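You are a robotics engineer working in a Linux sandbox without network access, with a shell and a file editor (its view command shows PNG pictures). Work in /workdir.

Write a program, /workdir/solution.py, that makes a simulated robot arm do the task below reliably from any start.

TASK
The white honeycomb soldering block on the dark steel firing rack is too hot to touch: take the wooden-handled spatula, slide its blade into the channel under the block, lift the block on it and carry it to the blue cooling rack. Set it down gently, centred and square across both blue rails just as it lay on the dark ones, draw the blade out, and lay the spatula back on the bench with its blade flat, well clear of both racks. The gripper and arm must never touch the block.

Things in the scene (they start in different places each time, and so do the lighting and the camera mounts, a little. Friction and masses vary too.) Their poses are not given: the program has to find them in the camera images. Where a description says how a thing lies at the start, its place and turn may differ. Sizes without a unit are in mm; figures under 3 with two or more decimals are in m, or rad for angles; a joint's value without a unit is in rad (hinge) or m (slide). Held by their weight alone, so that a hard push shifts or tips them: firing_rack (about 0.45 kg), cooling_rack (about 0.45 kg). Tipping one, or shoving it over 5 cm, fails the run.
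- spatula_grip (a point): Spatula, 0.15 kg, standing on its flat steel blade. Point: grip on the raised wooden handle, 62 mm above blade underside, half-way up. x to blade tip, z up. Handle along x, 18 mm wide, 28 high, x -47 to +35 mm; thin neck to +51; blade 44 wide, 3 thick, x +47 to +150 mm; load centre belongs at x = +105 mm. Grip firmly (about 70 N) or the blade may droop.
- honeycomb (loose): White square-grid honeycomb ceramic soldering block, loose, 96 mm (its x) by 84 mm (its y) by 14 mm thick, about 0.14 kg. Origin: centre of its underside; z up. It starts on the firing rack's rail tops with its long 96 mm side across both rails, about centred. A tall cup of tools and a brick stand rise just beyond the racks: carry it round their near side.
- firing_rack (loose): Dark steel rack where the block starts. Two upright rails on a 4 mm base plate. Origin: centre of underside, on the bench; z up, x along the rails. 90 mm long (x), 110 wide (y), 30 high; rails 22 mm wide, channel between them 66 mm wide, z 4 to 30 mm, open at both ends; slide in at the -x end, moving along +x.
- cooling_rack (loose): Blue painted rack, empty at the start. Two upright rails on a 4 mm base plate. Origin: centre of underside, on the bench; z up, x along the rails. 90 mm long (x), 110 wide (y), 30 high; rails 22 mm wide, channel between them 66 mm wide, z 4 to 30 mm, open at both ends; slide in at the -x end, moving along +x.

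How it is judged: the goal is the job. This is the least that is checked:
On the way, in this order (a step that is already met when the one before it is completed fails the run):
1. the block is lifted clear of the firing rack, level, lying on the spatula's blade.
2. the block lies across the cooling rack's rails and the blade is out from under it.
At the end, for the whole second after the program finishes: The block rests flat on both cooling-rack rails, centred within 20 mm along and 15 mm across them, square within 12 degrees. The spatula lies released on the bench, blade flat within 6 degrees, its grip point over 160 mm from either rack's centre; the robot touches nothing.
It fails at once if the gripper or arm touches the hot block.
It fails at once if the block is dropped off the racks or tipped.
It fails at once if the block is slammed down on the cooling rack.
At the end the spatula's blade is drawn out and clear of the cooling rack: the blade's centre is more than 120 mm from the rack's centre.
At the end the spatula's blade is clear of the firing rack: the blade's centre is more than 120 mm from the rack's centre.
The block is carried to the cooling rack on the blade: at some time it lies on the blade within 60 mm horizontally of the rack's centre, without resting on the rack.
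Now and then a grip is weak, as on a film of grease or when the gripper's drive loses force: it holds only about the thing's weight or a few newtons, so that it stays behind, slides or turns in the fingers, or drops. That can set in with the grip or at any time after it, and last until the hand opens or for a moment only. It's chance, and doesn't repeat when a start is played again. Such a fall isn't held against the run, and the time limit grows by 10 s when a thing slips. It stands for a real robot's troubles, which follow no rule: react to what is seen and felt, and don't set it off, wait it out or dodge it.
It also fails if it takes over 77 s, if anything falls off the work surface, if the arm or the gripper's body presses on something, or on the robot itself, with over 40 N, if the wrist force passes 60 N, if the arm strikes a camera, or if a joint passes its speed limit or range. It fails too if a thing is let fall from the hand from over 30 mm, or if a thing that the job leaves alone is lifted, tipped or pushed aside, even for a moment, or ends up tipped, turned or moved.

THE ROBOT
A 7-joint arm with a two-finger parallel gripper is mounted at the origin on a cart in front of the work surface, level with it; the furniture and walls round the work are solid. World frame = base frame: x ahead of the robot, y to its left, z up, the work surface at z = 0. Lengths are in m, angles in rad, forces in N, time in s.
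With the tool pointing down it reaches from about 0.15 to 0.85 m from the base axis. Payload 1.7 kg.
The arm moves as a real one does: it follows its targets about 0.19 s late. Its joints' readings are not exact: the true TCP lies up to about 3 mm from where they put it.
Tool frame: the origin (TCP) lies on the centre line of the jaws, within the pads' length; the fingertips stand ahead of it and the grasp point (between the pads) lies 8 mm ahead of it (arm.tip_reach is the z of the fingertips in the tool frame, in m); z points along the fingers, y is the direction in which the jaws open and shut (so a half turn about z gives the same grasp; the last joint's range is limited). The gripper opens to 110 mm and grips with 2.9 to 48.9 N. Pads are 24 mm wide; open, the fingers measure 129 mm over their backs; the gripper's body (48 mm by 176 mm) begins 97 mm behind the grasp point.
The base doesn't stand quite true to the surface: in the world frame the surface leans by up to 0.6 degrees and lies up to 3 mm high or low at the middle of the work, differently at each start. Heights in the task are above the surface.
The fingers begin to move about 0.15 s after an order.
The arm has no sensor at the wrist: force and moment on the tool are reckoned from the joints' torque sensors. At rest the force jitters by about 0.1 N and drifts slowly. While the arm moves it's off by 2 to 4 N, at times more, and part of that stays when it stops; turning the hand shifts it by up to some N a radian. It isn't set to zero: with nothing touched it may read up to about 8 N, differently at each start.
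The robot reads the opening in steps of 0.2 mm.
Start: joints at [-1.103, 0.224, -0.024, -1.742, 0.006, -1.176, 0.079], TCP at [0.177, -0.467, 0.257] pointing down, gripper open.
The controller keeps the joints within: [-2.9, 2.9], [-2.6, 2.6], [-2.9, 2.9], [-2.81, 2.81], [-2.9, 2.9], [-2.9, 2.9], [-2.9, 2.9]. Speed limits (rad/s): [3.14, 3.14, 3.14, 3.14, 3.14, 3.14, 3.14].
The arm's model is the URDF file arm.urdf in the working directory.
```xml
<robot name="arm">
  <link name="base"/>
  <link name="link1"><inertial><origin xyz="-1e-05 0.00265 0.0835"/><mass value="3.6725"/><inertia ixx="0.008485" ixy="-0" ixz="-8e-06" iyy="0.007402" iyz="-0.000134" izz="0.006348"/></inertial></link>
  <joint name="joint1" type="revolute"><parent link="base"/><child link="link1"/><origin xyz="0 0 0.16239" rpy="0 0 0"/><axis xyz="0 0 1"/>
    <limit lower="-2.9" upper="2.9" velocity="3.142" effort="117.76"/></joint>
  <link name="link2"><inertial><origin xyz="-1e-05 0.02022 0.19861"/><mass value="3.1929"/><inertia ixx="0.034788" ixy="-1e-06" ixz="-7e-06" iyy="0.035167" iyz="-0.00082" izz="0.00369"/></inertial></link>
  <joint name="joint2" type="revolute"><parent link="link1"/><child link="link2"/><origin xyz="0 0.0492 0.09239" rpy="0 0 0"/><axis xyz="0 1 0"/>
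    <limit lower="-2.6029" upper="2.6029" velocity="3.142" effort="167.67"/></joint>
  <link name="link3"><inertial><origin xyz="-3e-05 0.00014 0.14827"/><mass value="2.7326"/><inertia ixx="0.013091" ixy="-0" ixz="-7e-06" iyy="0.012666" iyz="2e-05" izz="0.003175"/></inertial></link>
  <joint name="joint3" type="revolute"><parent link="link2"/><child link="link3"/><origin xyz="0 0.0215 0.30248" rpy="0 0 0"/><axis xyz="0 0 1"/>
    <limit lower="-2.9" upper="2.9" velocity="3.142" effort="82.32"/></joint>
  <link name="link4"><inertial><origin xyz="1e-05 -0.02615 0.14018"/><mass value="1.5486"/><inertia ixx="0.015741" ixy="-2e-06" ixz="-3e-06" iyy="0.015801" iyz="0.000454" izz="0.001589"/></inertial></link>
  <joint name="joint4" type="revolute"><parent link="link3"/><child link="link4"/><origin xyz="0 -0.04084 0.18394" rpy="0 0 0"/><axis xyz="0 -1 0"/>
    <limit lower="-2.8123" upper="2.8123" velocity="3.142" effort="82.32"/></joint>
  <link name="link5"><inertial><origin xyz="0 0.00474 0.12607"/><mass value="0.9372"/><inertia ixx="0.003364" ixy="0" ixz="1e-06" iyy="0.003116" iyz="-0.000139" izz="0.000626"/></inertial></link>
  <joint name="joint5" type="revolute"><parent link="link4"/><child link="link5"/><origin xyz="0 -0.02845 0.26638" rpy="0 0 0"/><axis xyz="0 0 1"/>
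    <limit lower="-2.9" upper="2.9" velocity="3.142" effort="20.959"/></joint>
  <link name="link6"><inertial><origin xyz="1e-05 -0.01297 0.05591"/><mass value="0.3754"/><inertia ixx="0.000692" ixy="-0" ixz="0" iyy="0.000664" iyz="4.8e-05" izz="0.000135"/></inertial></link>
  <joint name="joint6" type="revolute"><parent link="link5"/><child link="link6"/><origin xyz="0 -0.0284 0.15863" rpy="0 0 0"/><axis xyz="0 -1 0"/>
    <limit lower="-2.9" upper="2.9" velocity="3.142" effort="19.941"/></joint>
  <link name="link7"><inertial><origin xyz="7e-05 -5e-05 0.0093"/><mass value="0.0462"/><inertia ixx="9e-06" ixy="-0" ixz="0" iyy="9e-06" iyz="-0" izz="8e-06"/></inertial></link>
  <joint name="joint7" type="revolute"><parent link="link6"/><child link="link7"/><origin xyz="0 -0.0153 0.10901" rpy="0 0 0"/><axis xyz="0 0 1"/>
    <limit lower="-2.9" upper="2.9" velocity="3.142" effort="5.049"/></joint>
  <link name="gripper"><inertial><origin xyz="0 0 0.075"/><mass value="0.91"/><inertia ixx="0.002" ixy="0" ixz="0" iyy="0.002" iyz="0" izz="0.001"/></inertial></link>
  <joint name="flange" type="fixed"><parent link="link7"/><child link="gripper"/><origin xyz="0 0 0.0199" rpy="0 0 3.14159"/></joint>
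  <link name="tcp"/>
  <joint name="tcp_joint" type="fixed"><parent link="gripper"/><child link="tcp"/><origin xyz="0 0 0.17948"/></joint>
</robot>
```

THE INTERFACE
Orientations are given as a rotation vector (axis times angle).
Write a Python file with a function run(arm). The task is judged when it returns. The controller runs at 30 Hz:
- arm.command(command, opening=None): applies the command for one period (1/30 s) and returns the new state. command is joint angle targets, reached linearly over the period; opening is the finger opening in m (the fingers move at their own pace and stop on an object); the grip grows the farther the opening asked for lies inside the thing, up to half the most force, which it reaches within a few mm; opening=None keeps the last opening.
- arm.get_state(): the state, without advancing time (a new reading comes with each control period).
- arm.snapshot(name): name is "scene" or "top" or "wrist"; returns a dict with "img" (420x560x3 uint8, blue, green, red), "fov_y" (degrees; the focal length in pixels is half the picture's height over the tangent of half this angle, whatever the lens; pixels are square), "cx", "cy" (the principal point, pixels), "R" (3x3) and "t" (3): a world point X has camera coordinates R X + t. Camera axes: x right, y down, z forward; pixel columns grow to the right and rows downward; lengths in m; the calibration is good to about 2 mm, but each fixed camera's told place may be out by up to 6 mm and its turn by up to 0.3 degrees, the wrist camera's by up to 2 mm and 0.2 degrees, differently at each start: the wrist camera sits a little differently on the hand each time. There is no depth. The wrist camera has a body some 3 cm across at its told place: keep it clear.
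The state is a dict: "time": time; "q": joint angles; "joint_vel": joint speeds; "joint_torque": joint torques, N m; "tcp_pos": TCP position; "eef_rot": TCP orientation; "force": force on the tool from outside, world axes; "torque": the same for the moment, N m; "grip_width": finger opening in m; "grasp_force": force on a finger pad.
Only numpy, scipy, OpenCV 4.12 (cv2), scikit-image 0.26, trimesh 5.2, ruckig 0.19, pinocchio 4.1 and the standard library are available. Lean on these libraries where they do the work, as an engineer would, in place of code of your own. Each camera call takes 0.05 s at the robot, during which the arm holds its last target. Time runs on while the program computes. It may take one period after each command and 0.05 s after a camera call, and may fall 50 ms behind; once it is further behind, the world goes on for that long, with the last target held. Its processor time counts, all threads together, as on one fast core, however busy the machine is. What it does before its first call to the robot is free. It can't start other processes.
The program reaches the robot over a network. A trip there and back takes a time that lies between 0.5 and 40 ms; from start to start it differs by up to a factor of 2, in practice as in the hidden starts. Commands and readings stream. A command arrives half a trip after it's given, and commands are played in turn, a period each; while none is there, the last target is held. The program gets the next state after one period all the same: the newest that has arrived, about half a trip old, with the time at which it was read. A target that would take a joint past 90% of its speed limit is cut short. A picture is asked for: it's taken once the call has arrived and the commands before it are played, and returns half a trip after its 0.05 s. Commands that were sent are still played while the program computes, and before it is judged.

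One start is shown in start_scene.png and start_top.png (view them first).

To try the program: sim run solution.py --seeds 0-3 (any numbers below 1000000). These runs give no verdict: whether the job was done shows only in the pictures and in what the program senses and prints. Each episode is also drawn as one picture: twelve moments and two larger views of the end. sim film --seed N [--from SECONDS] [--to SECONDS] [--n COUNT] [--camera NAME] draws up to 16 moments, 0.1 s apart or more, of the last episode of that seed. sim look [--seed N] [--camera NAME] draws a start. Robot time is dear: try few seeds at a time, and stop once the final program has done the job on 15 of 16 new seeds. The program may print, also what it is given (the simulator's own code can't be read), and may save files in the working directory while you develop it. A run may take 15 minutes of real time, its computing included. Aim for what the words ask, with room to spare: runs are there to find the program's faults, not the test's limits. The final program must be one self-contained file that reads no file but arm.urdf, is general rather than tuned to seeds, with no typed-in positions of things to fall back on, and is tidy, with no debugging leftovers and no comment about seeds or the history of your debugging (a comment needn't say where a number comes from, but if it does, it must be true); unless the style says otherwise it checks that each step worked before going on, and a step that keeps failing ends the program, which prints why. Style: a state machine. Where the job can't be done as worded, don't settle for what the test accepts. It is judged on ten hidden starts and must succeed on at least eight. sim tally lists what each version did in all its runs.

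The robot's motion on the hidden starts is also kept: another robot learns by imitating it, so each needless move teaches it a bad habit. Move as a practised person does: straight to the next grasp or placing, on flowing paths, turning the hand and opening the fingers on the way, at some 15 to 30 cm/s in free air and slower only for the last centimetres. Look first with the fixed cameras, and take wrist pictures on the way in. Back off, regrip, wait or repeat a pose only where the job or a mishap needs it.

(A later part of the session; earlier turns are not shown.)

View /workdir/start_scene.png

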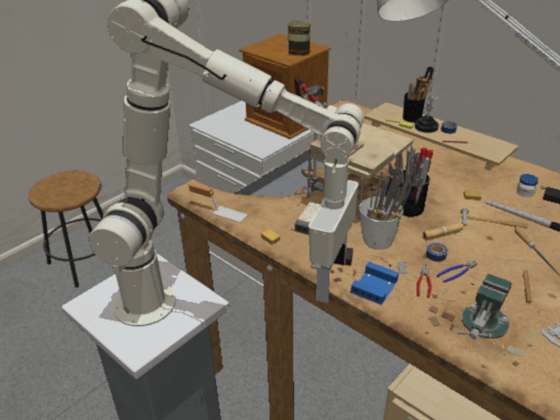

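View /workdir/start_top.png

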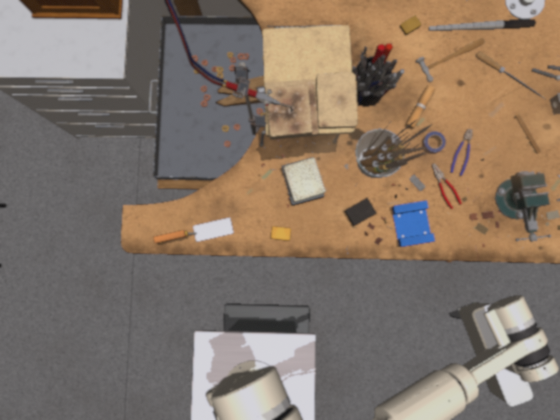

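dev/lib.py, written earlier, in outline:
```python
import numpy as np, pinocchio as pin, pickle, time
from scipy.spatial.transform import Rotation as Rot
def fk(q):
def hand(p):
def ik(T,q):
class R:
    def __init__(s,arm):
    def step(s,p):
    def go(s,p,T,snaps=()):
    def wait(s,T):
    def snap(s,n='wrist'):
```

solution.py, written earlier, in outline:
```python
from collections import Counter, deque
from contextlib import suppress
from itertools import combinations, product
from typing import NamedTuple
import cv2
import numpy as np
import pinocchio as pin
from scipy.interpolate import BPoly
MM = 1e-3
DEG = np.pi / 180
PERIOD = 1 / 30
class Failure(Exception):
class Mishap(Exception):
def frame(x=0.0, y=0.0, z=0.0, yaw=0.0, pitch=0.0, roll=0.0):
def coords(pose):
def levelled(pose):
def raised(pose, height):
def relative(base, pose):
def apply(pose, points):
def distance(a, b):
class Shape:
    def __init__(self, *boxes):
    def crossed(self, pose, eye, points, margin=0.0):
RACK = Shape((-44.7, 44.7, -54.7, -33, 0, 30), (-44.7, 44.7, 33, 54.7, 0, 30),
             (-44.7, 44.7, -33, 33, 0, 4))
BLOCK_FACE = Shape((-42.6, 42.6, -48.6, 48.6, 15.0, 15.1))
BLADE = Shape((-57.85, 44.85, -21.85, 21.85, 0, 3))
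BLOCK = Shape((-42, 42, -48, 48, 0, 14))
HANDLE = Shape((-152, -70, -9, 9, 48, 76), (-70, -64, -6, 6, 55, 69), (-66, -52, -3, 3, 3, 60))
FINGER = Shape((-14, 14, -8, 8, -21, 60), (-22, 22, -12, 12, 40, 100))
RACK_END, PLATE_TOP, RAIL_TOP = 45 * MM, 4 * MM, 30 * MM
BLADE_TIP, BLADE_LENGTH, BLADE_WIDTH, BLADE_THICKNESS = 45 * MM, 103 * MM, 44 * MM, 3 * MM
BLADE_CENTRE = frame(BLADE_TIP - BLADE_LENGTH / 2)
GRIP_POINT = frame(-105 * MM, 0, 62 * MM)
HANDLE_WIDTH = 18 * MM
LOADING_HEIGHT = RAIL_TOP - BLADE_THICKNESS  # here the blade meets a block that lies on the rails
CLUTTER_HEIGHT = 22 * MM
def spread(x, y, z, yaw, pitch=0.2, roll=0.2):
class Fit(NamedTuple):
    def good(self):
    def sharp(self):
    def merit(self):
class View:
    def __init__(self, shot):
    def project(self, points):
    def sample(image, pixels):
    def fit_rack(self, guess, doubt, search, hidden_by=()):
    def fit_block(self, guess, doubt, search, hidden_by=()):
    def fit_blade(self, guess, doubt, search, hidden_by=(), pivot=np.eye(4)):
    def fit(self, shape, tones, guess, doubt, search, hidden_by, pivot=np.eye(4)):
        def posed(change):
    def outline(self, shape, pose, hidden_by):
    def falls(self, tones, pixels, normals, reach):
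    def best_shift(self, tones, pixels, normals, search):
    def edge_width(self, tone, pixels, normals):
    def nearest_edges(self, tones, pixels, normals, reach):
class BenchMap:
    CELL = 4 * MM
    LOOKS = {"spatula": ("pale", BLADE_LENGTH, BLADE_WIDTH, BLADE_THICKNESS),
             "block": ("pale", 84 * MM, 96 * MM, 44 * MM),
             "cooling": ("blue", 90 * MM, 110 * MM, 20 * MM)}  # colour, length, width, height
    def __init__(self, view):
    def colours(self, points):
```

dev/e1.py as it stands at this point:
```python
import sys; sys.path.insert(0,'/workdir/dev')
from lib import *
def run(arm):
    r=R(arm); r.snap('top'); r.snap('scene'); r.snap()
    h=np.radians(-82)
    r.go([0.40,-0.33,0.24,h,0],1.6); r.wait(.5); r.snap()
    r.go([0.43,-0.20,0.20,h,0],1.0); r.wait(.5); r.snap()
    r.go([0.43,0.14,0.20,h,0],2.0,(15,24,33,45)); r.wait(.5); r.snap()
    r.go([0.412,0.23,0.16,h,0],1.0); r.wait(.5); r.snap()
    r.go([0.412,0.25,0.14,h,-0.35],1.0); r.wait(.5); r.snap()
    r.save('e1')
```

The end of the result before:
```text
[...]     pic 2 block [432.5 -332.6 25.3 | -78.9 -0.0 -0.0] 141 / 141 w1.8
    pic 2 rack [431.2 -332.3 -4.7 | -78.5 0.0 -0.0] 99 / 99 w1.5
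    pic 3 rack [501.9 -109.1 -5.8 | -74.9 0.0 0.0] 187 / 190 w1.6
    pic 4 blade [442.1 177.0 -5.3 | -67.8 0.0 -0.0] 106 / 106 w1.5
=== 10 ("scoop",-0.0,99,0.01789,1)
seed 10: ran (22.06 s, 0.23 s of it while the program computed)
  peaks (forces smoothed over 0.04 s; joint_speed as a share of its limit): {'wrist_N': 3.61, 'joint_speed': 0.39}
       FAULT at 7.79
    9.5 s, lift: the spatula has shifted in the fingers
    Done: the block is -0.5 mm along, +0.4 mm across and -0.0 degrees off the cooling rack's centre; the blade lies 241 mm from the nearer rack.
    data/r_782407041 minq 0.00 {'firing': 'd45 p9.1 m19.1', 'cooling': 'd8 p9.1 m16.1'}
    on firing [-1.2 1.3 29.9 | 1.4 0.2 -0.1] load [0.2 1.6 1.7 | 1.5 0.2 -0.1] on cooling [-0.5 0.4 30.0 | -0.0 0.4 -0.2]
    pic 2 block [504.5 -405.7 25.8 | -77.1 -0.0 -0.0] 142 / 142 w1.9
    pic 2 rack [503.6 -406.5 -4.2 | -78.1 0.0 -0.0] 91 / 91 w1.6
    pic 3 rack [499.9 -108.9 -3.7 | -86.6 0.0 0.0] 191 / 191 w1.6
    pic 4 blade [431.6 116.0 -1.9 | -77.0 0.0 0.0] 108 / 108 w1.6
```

```bash
cd /workdir; python3 - <<'E'
import pickle,glob,cv2,numpy as np
d=pickle.load(open(sorted(glob.glob('data/s_*'))[0],'rb'))
a=cv2.resize(d['top']['img'][0:200,200:480],None,fx=4,fy=4,interpolation=cv2.INTER_CUBIC)
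_,p=pickle.load(open('data/e1.pkl','rb'))
b=cv2.resize(d['scene']['img'][70:270,230:510],None,fx=4,fy=4,interpolation=cv2.INTER_CUBIC)
cv2.imwrite('pics/a.png',np.vstack([a,b]))
E
sim film --seed 5 --from 16.5 --to 19.5 --n 4 --camera top;  sim film --seed 10 --from 7.6 --to 9.4 --n 4 --camera scene
```

View /workdir/pics/a.png

```text
picture: /workdir/pics/part_8_5.png
picture: /workdir/pics/part_9_10.png
```

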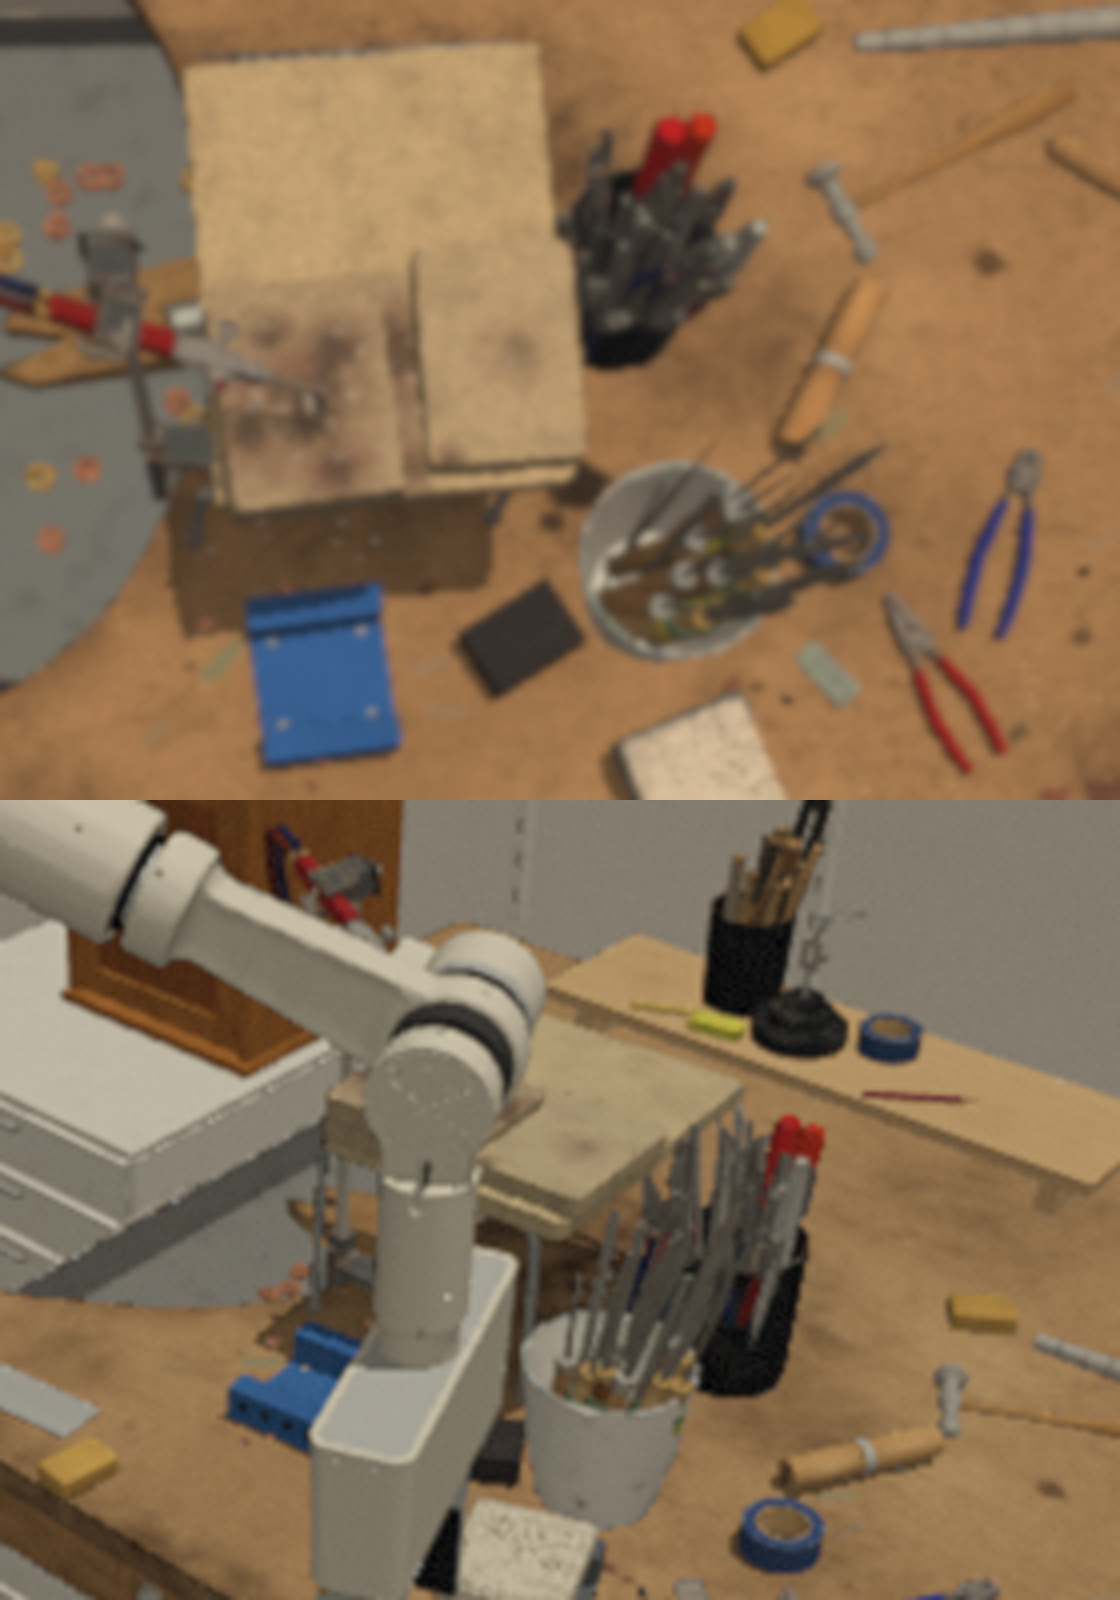

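```bash
cd /workdir; cat > dev/t12.py <<'E'
import sys; sys.path[:0]=['.','dev']
from solution import *
import pickle,glob,lib,os
from scipy.optimize import least_squares
np.set_printoptions(precision=3,suppress=True,linewidth=200)
d=pickle.load(open(sorted(glob.glob('data/s_*'))[0],'rb')); T,S=View(d['top']),View(d['scene'])
def tri(a,b): r=least_squares(lambda X:np.r_[T.project(X)-a,S.project(X)-b],[.6,0,.1]); print(r.x,np.abs(r.fun).max()); return r.x
A=tri((344.3,120.8),(372,177)); B=tri((253.8,127.5),(312.5,147)); C=tri((370,140),(382,210)); R=24.5/T.focal*(T.eye[2]-C[2]); print('rim radius',R)
obs={'slab':np.array([B+u*(A-B)+[w,0,h] for u in np.linspace(0,1,24) for w in np.linspace(0,.1,11) for h in(-.015,0,.03)]),
     'cup':np.array([[C[0]+r*np.cos(a),C[1]+r*np.sin(a),z] for a in np.linspace(0,6.28,50) for z,r in [(z,R*(.8+.2*z/C[2])) for z in np.linspace(0,C[2],8)]+[(z,R*.75) for z in np.linspace(C[2],.25,8)]])}
body=np.array([[[-.024,.024],[-.088,.088],[.089,.18]],[[.057,.089],[-.016,.016],[.14,.18]],[[-.014,.014],[-.04,.04],[-.02,.09]]])
def bd(P,b): return np.linalg.norm(np.maximum(np.maximum(b[None,:,:,0]-P[:,None],P[:,None]-b[None,:,:,1]),0),axis=2).min()
for fn in sorted(glob.glob('data/r_*.txt'),key=os.path.getmtime)[2:]:
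    log,p=pickle.load(open(fn[:-3]+'pkl','rb')); m={}
    for s in log[::2]:
        H=lib.fk(s['q'])@Hand.TURN_OVER
        for k,P in obs.items():
            m[k]=min(m.get(k,(1,)),(round(bd(apply(np.linalg.inv(H),P),body),3),s['state']))
            if s['load'] is not None and k=='cup': m['blk']=min(m.get('blk',(1,)),(round(bd(apply(np.linalg.inv(H@s['held']@s['load']),P),BLOCK.boxes),3),s['state']))
    if min(v[0] for v in m.values())<.035: print(fn[7:16],{k:(float(v[0]),v[1]) for k,v in m.items()})
for x,y,yaw in((.565,-.08,-90),(.565,-.09,-100),(.55,-.12,-100),(.565,-.13,-100),(.51,-.41,-100),(.51,-.41,-80),(.49,-.36,-100)):
    w=Scoop(.105,.022); rk=frame(x,y,0,yaw*DEG); o={}
    for k,P in obs.items(): o[k]=round(min(bd(apply(np.linalg.inv(sp@GRASP),P),body) for sp in (w.gate(rk),w.mouth(rk),w.bend(rk),raised(rk,.015),raised(rk,.064)))*1e3)
    print(x,y,yaw,o)
E
python3 dev/t12.py
```

```text
[ 0.645 -0.235  0.178] 3.0808886028173106
[ 0.628 -0.024  0.203] 4.243380567305621
[ 0.61  -0.304  0.117] 1.8579298973713207
rim radius 0.05932977573562707
528652279 {'slab': (0.053, 'lower'), 'cup': (0.076, 'carry'), 'blk': (0.031, 'carry')}
543565609 {'slab': (0.037, 'carry'), 'cup': (0.025, 'lower'), 'blk': (0.055, 'carry')}
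545755327 {'slab': (0.033, 'lower'), 'cup': (0.026, 'carry'), 'blk': (0.056, 'carry')}
669923674 {'slab': (0.101, 'lift'), 'cup': (0.078, 'carry'), 'blk': (0.032, 'carry')}
711503175 {'slab': (0.055, 'lower'), 'cup': (0.007, 'carry'), 'blk': (0.031, 'carry')}
837126810 {'slab': (0.055, 'lower'), 'cup': (0.007, 'carry'), 'blk': (0.031, 'carry')}
889296019 {'slab': (0.052, 'lower'), 'cup': (0.076, 'recover'), 'blk': (0.03, 'carry')}
157768448 {'slab': (0.101, 'lift'), 'cup': (0.075, 'carry'), 'blk': (0.03, 'carry')}
184143282 {'slab': (0.038, 'carry'), 'cup': (0.02, 'survey'), 'blk': (0.054, 'carry')}
209686148 {'slab': (0.081, 'survey'), 'cup': (0.037, 'survey'), 'blk': (0.028, 'lower')}
332972082 {'slab': (0.06, 'take'), 'cup': (0.077, 'carry'), 'blk': (0.03, 'carry')}
358046276 {'slab': (0.034, 'lower'), 'cup': (0.027, 'carry'), 'blk': (0.054, 'carry')}
390621432 {'slab': (0.021, 'carry'), 'cup': (0.069, 'take'), 'blk': (0.057, 'lower')}
572872862 {'slab': (0.059, 'lower'), 'cup': (0.041, 'lower'), 'blk': (0.025, 'lower')}
574289370 {'slab': (0.023, 'lower'), 'cup': (0.041, 'carry'), 'blk': (0.055, 'carry')}
699383468 {'slab': (0.065, 'lower'), 'cup': (0.041, 'lower'), 'blk': (0.029, 'lower')}
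732376162 {'slab': (0.018, 'carry'), 'cup': (0.078, 'lower'), 'blk': (0.065, 'lower')}
782407041 {'slab': (0.055, 'lower'), 'cup': (0.005, 'lift'), 'blk': (0.03, 'recover')}
0.565 -0.08 -90 {'slab': 51, 'cup': 237}
0.565 -0.09 -100 {'slab': 30, 'cup': 219}
0.55 -0.12 -100 {'slab': 4, 'cup': 190}
0.565 -0.13 -100 {'slab': 0, 'cup': 179}
0.51 -0.41 -100 {'slab': 0, 'cup': 0}
0.51 -0.41 -80 {'slab': 76, 'cup': 0}
0.49 -0.36 -100 {'slab': 12, 'cup': 0}
```

```bash
cd /workdir; cat > dev/e4.py <<'E'
import sys; sys.path.insert(0,'/workdir/dev')
from lib import *
def run(arm):
    r=R(arm)
    for p,T in (([0.42,-0.36,0.30,0,-.6],1.6),([0.42,-0.20,0.30,0,-.6],.9),([0.42,-0.04,0.30,0,-.6],.9)):
        r.go(p,T); r.wait(.4); r.snap()
    r.save('e4')
E
sim run dev/e4.py --seeds 10 | head -2; python3 - <<'E'
import pickle,cv2,numpy as np
_,p=pickle.load(open('data/e4.pkl','rb'))
cv2.imwrite('pics/a.png',np.vstack([cv2.resize(c['img'][:330],None,fx=2,fy=2,interpolation=cv2.INTER_CUBIC) for c in p]))
E
mkdir -p data/look; for s in $(seq 100 199); do f=$(sim look --seed $s --camera top | sed 's/picture: //'); mv $f data/look/$s.png; done; python3 -c "
import cv2; print(cv2.imread('data/look/100.png').shape)"
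```

View /workdir/pics/a.png

```text
seed 10: ran (6.15 s)
  peaks (forces smoothed over 0.04 s; joint_speed as a share of its limit): {'wrist_N': 0.99, 'joint_speed': 0.56}
(420, 560, 3)
```

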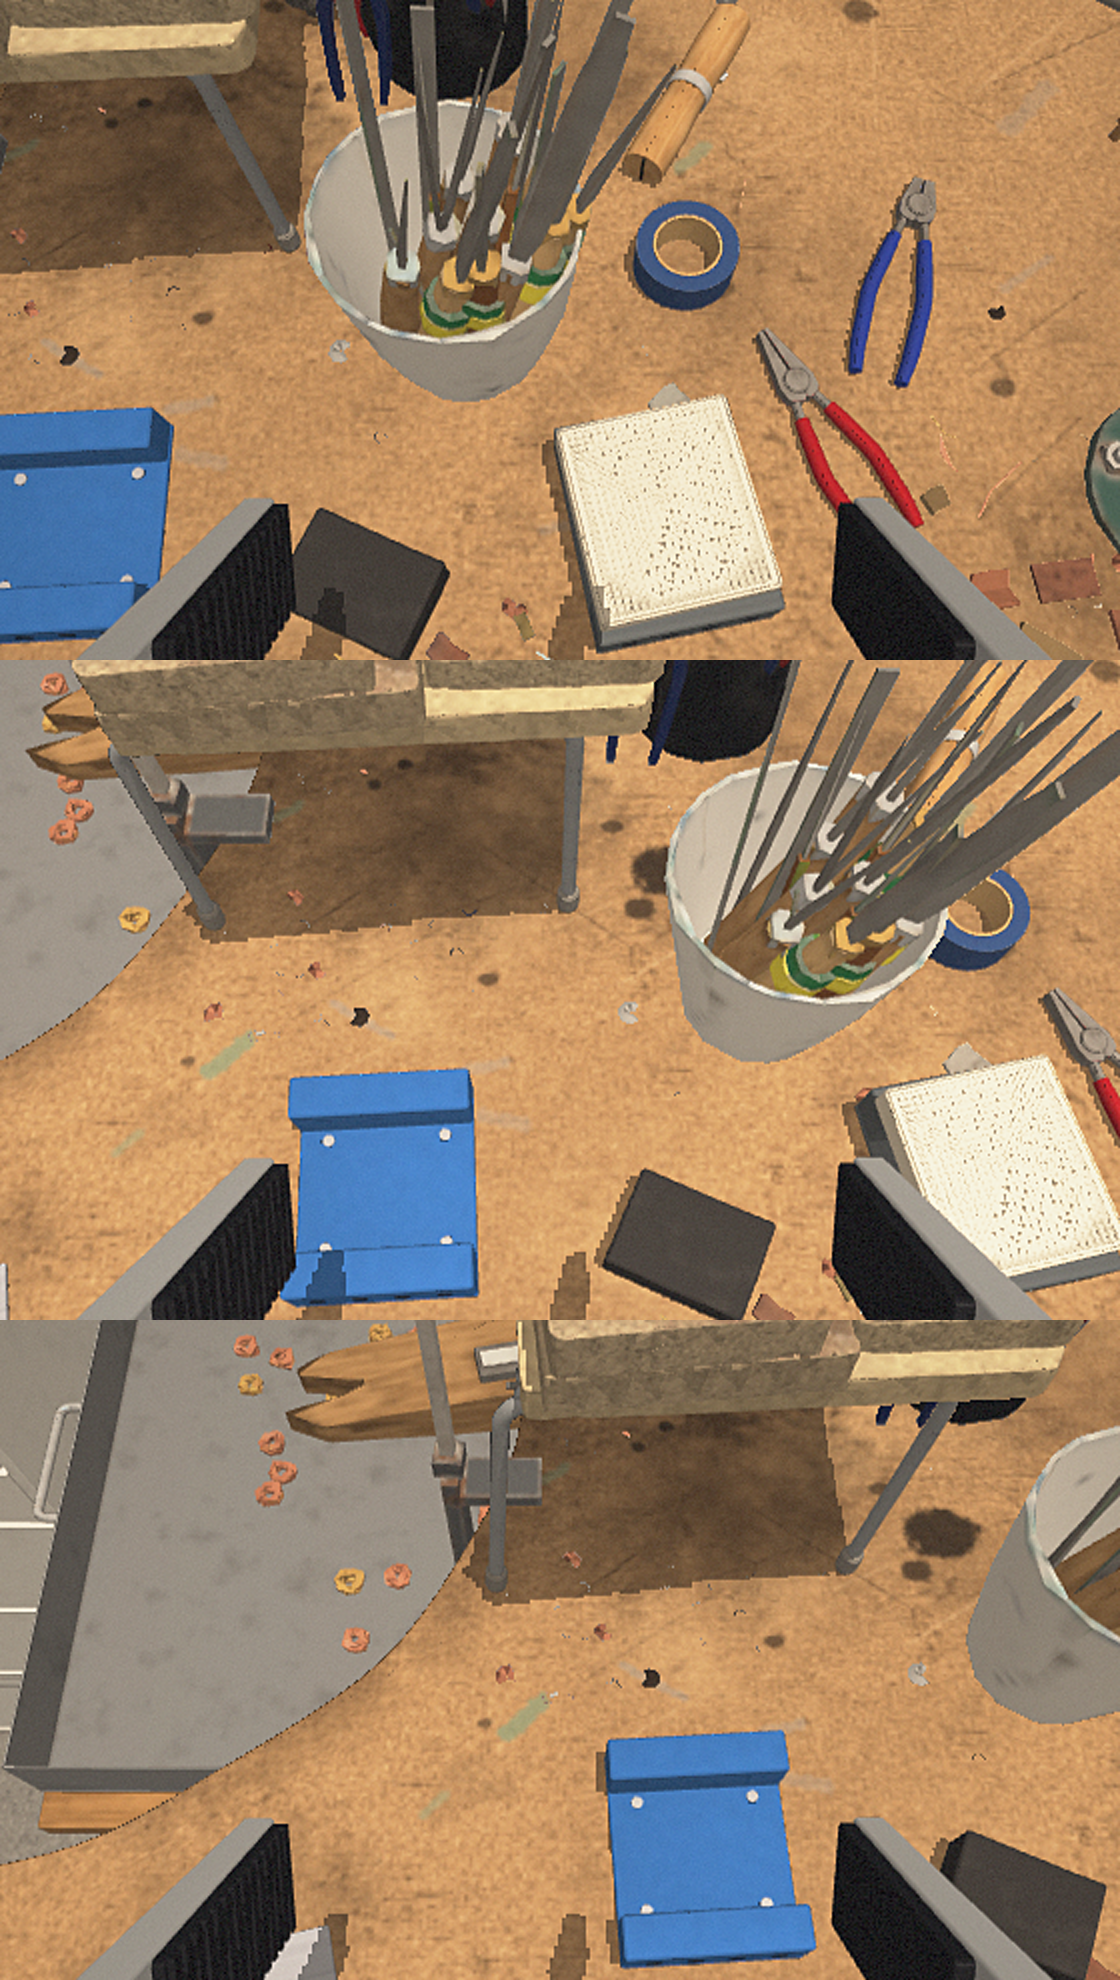

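```bash
cd /workdir; cat > dev/t13.py <<'E'
import sys; sys.path[:0]=['.','dev']
from solution import *
import pickle,glob,lib,os
from scipy.optimize import least_squares
np.set_printoptions(precision=3,suppress=True,linewidth=200)
_,p=pickle.load(open('data/e4.pkl','rb')); V=[View(c) for c in p]
def tri(n,**o):
    r=least_squares(lambda X:np.concatenate([V[int(k[1])].project(X)-np.array(u)/2 for k,u in o.items()]),[.6,-.2,.1]); print(n,r.x,round(np.abs(r.fun).max(),1)); return r.x
tri('slabR',v0=(240,72),v1=(640,70),v2=(1035,75)); tri('slabL',v1=(125,95),v2=(530,98))
tri('A',v0=(405,180),v1=(843,22)); tri('A2',v0=(405,255),v1=(790,255)); tri('B',v0=(424,8),v1=(888,12)); tri('C',v0=(513,125),v1=(1062,130)); tri('D',v0=(560,63),v1=(1100,52)); tri('E',v0=(550,35),v1=(1075,45)); tri('rim',v0=(450,340),v1=(815,340)); tri('brass',v0=(458,272),v1=(850,275))
ref=pickle.load(open(sorted(glob.glob('data/s_*'))[1],'rb'))['top']; sift=cv2.SIFT_create()
# register each free picture to a calibrated one, by bench texture
rr=cv2.imread('data/look/100.png'); out=[]
m=np.zeros((420,560),np.uint8); m[:260,120:]=255
k0,d0=sift.detectAndCompute(ref['img'],m)
for f in sorted(glob.glob('data/look/*.png')):
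    im=cv2.imread(f); k,d=sift.detectAndCompute(cv2.GaussianBlur(im,(0,0),.8),None)
    ms=[a for a,b in cv2.BFMatcher().knnMatch(d,d0,k=2) if a.distance<.75*b.distance]
    H,inl=cv2.findHomography(np.float32([k[a.queryIdx].pt for a in ms]),np.float32([k0[a.trainIdx].pt for a in ms]),cv2.RANSAC,1.5)
    sh=dict(ref,img=cv2.warpPerspective(im,H,(560,420)))
    class A:
        def snapshot(s,n): return sh
    j=Job.__new__(Job); j.arm=A(); j.scoops={}; nxt=j.look()
    if nxt.__name__!='reach': print(f,'NOT FOUND'); continue
    out.append((f[10:13],j.at,j.scoops,j.lane,inl.sum()))
pickle.dump(out,open('data/layouts.pkl','wb'))
L=np.array([[coords(x)[[0,1,3]]*[1,1,1/DEG] for x in sorted((a['firing'],a['cooling']),key=lambda r:-r[1,3])+[a['spatula']]] for _,a,*_ in out])
print(len(out),'min inliers',min(o[4] for o in out)); print(np.percentile(L.reshape(-1,9),[0,5,50,95,100],axis=0))
print([(o[0],k[0],round(s.depth*1e3),round(s.pitch/DEG)) for o in out for k,s in o[2].items() if s.depth>.02])
E
python3 dev/t13.py
```

```text
slabR [ 0.649 -0.229  0.163] 1.3
slabL [ 0.636 -0.026  0.164] 0.6
A [ 0.614 -0.301  0.189] 39.4
A2 [ 0.585 -0.293  0.128] 0.1
B [ 0.631 -0.31   0.216] 1.2
C [ 0.562 -0.344  0.244] 1.5
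D [ 0.584 -0.357  0.247] 2.5
E [ 0.594 -0.354  0.242] 2.7
rim [ 0.561 -0.309  0.097] 0.1
brass [ 0.575 -0.315  0.132] 0.8
data/look/151.png NOT FOUND
data/look/183.png NOT FOUND
98 min inliers 23
[[   0.45    -0.14   -96.       0.414   -0.44  -168.       0.398    0.062  -96.   ]
 [   0.481   -0.128  -90.       0.426   -0.416  -90.       0.403    0.066  -90.   ]
 [   0.522   -0.072  -84.       0.446   -0.368  -84.       0.432    0.142  -78.   ]
 [   0.563   -0.015  -71.1      0.486   -0.312  -72.       0.47     0.198  -60.   ]
 [   0.582    0.012   18.       0.494   -0.284  102.       0.479    0.222   96.   ]]
[('106', 'c', 22, 9), ('114', 'f', 75, 10), ('116', 'f', 75, 11), ('119', 'f', 30, 9), ('123', 'f', 75, 11), ('137', 'c', 75, 9), ('141', 'c', 48, 9), ('173', 'c', 54, 9), ('182', 'f', 75, 10), ('182', 'c', 28, 9), ('186', 'f', 75, 11), ('195', 'c', 63, 9)]
```

```bash
cd /workdir; python3 - <<'E'
import sys; sys.path[:0]=['.','dev']
from solution import *
import pickle
out=pickle.load(open('data/layouts.pkl','rb'))
odd=[o[0] for o in out if any(not -100<coords(o[1][k])[3]/DEG<-55 for k in('firing','cooling','spatula')) or o[4]<35]
print([(o[0],o[4],[round(coords(o[1][k])[3]/DEG) for k in('firing','cooling','spatula')]) for o in out if o[0] in odd])
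ids=(['151','183']+odd+['114','116','123','137','182','186','195','173','141'])[:18]
ims=[]
for i in ids:
    im=cv2.resize(cv2.imread(f'data/look/{i}.png')[120:280,100:480],None,fx=1.7,fy=1.7,interpolation=cv2.INTER_CUBIC); cv2.putText(im,i,(5,25),0,.8,(0,255,0),2); ims.append(im)
while len(ims)%3: ims.append(0*im)
cv2.imwrite('pics/a.png',np.vstack([np.hstack(ims[i:i+3]) for i in range(0,len(ims),3)]))
E
```

View /workdir/pics/a.png

```text
[('111', np.uint64(23), [-90, -72, -78]), ('116', np.uint64(49), [0, -90, -60]), ('117', np.uint64(32), [-90, -72, -78]), ('123', np.uint64(60), [-168, -78, -84]), ('132', np.uint64(55), [-78, -72, -54]), ('135', np.uint64(58), [-72, -84, -54]), ('153', np.uint64(40), [18, 102, 96]), ('154', np.uint64(29), [-84, -72, -66]), ('182', np.uint64(71), [0, -84, -72]), ('186', np.uint64(56), [0, -84, -78])]
```

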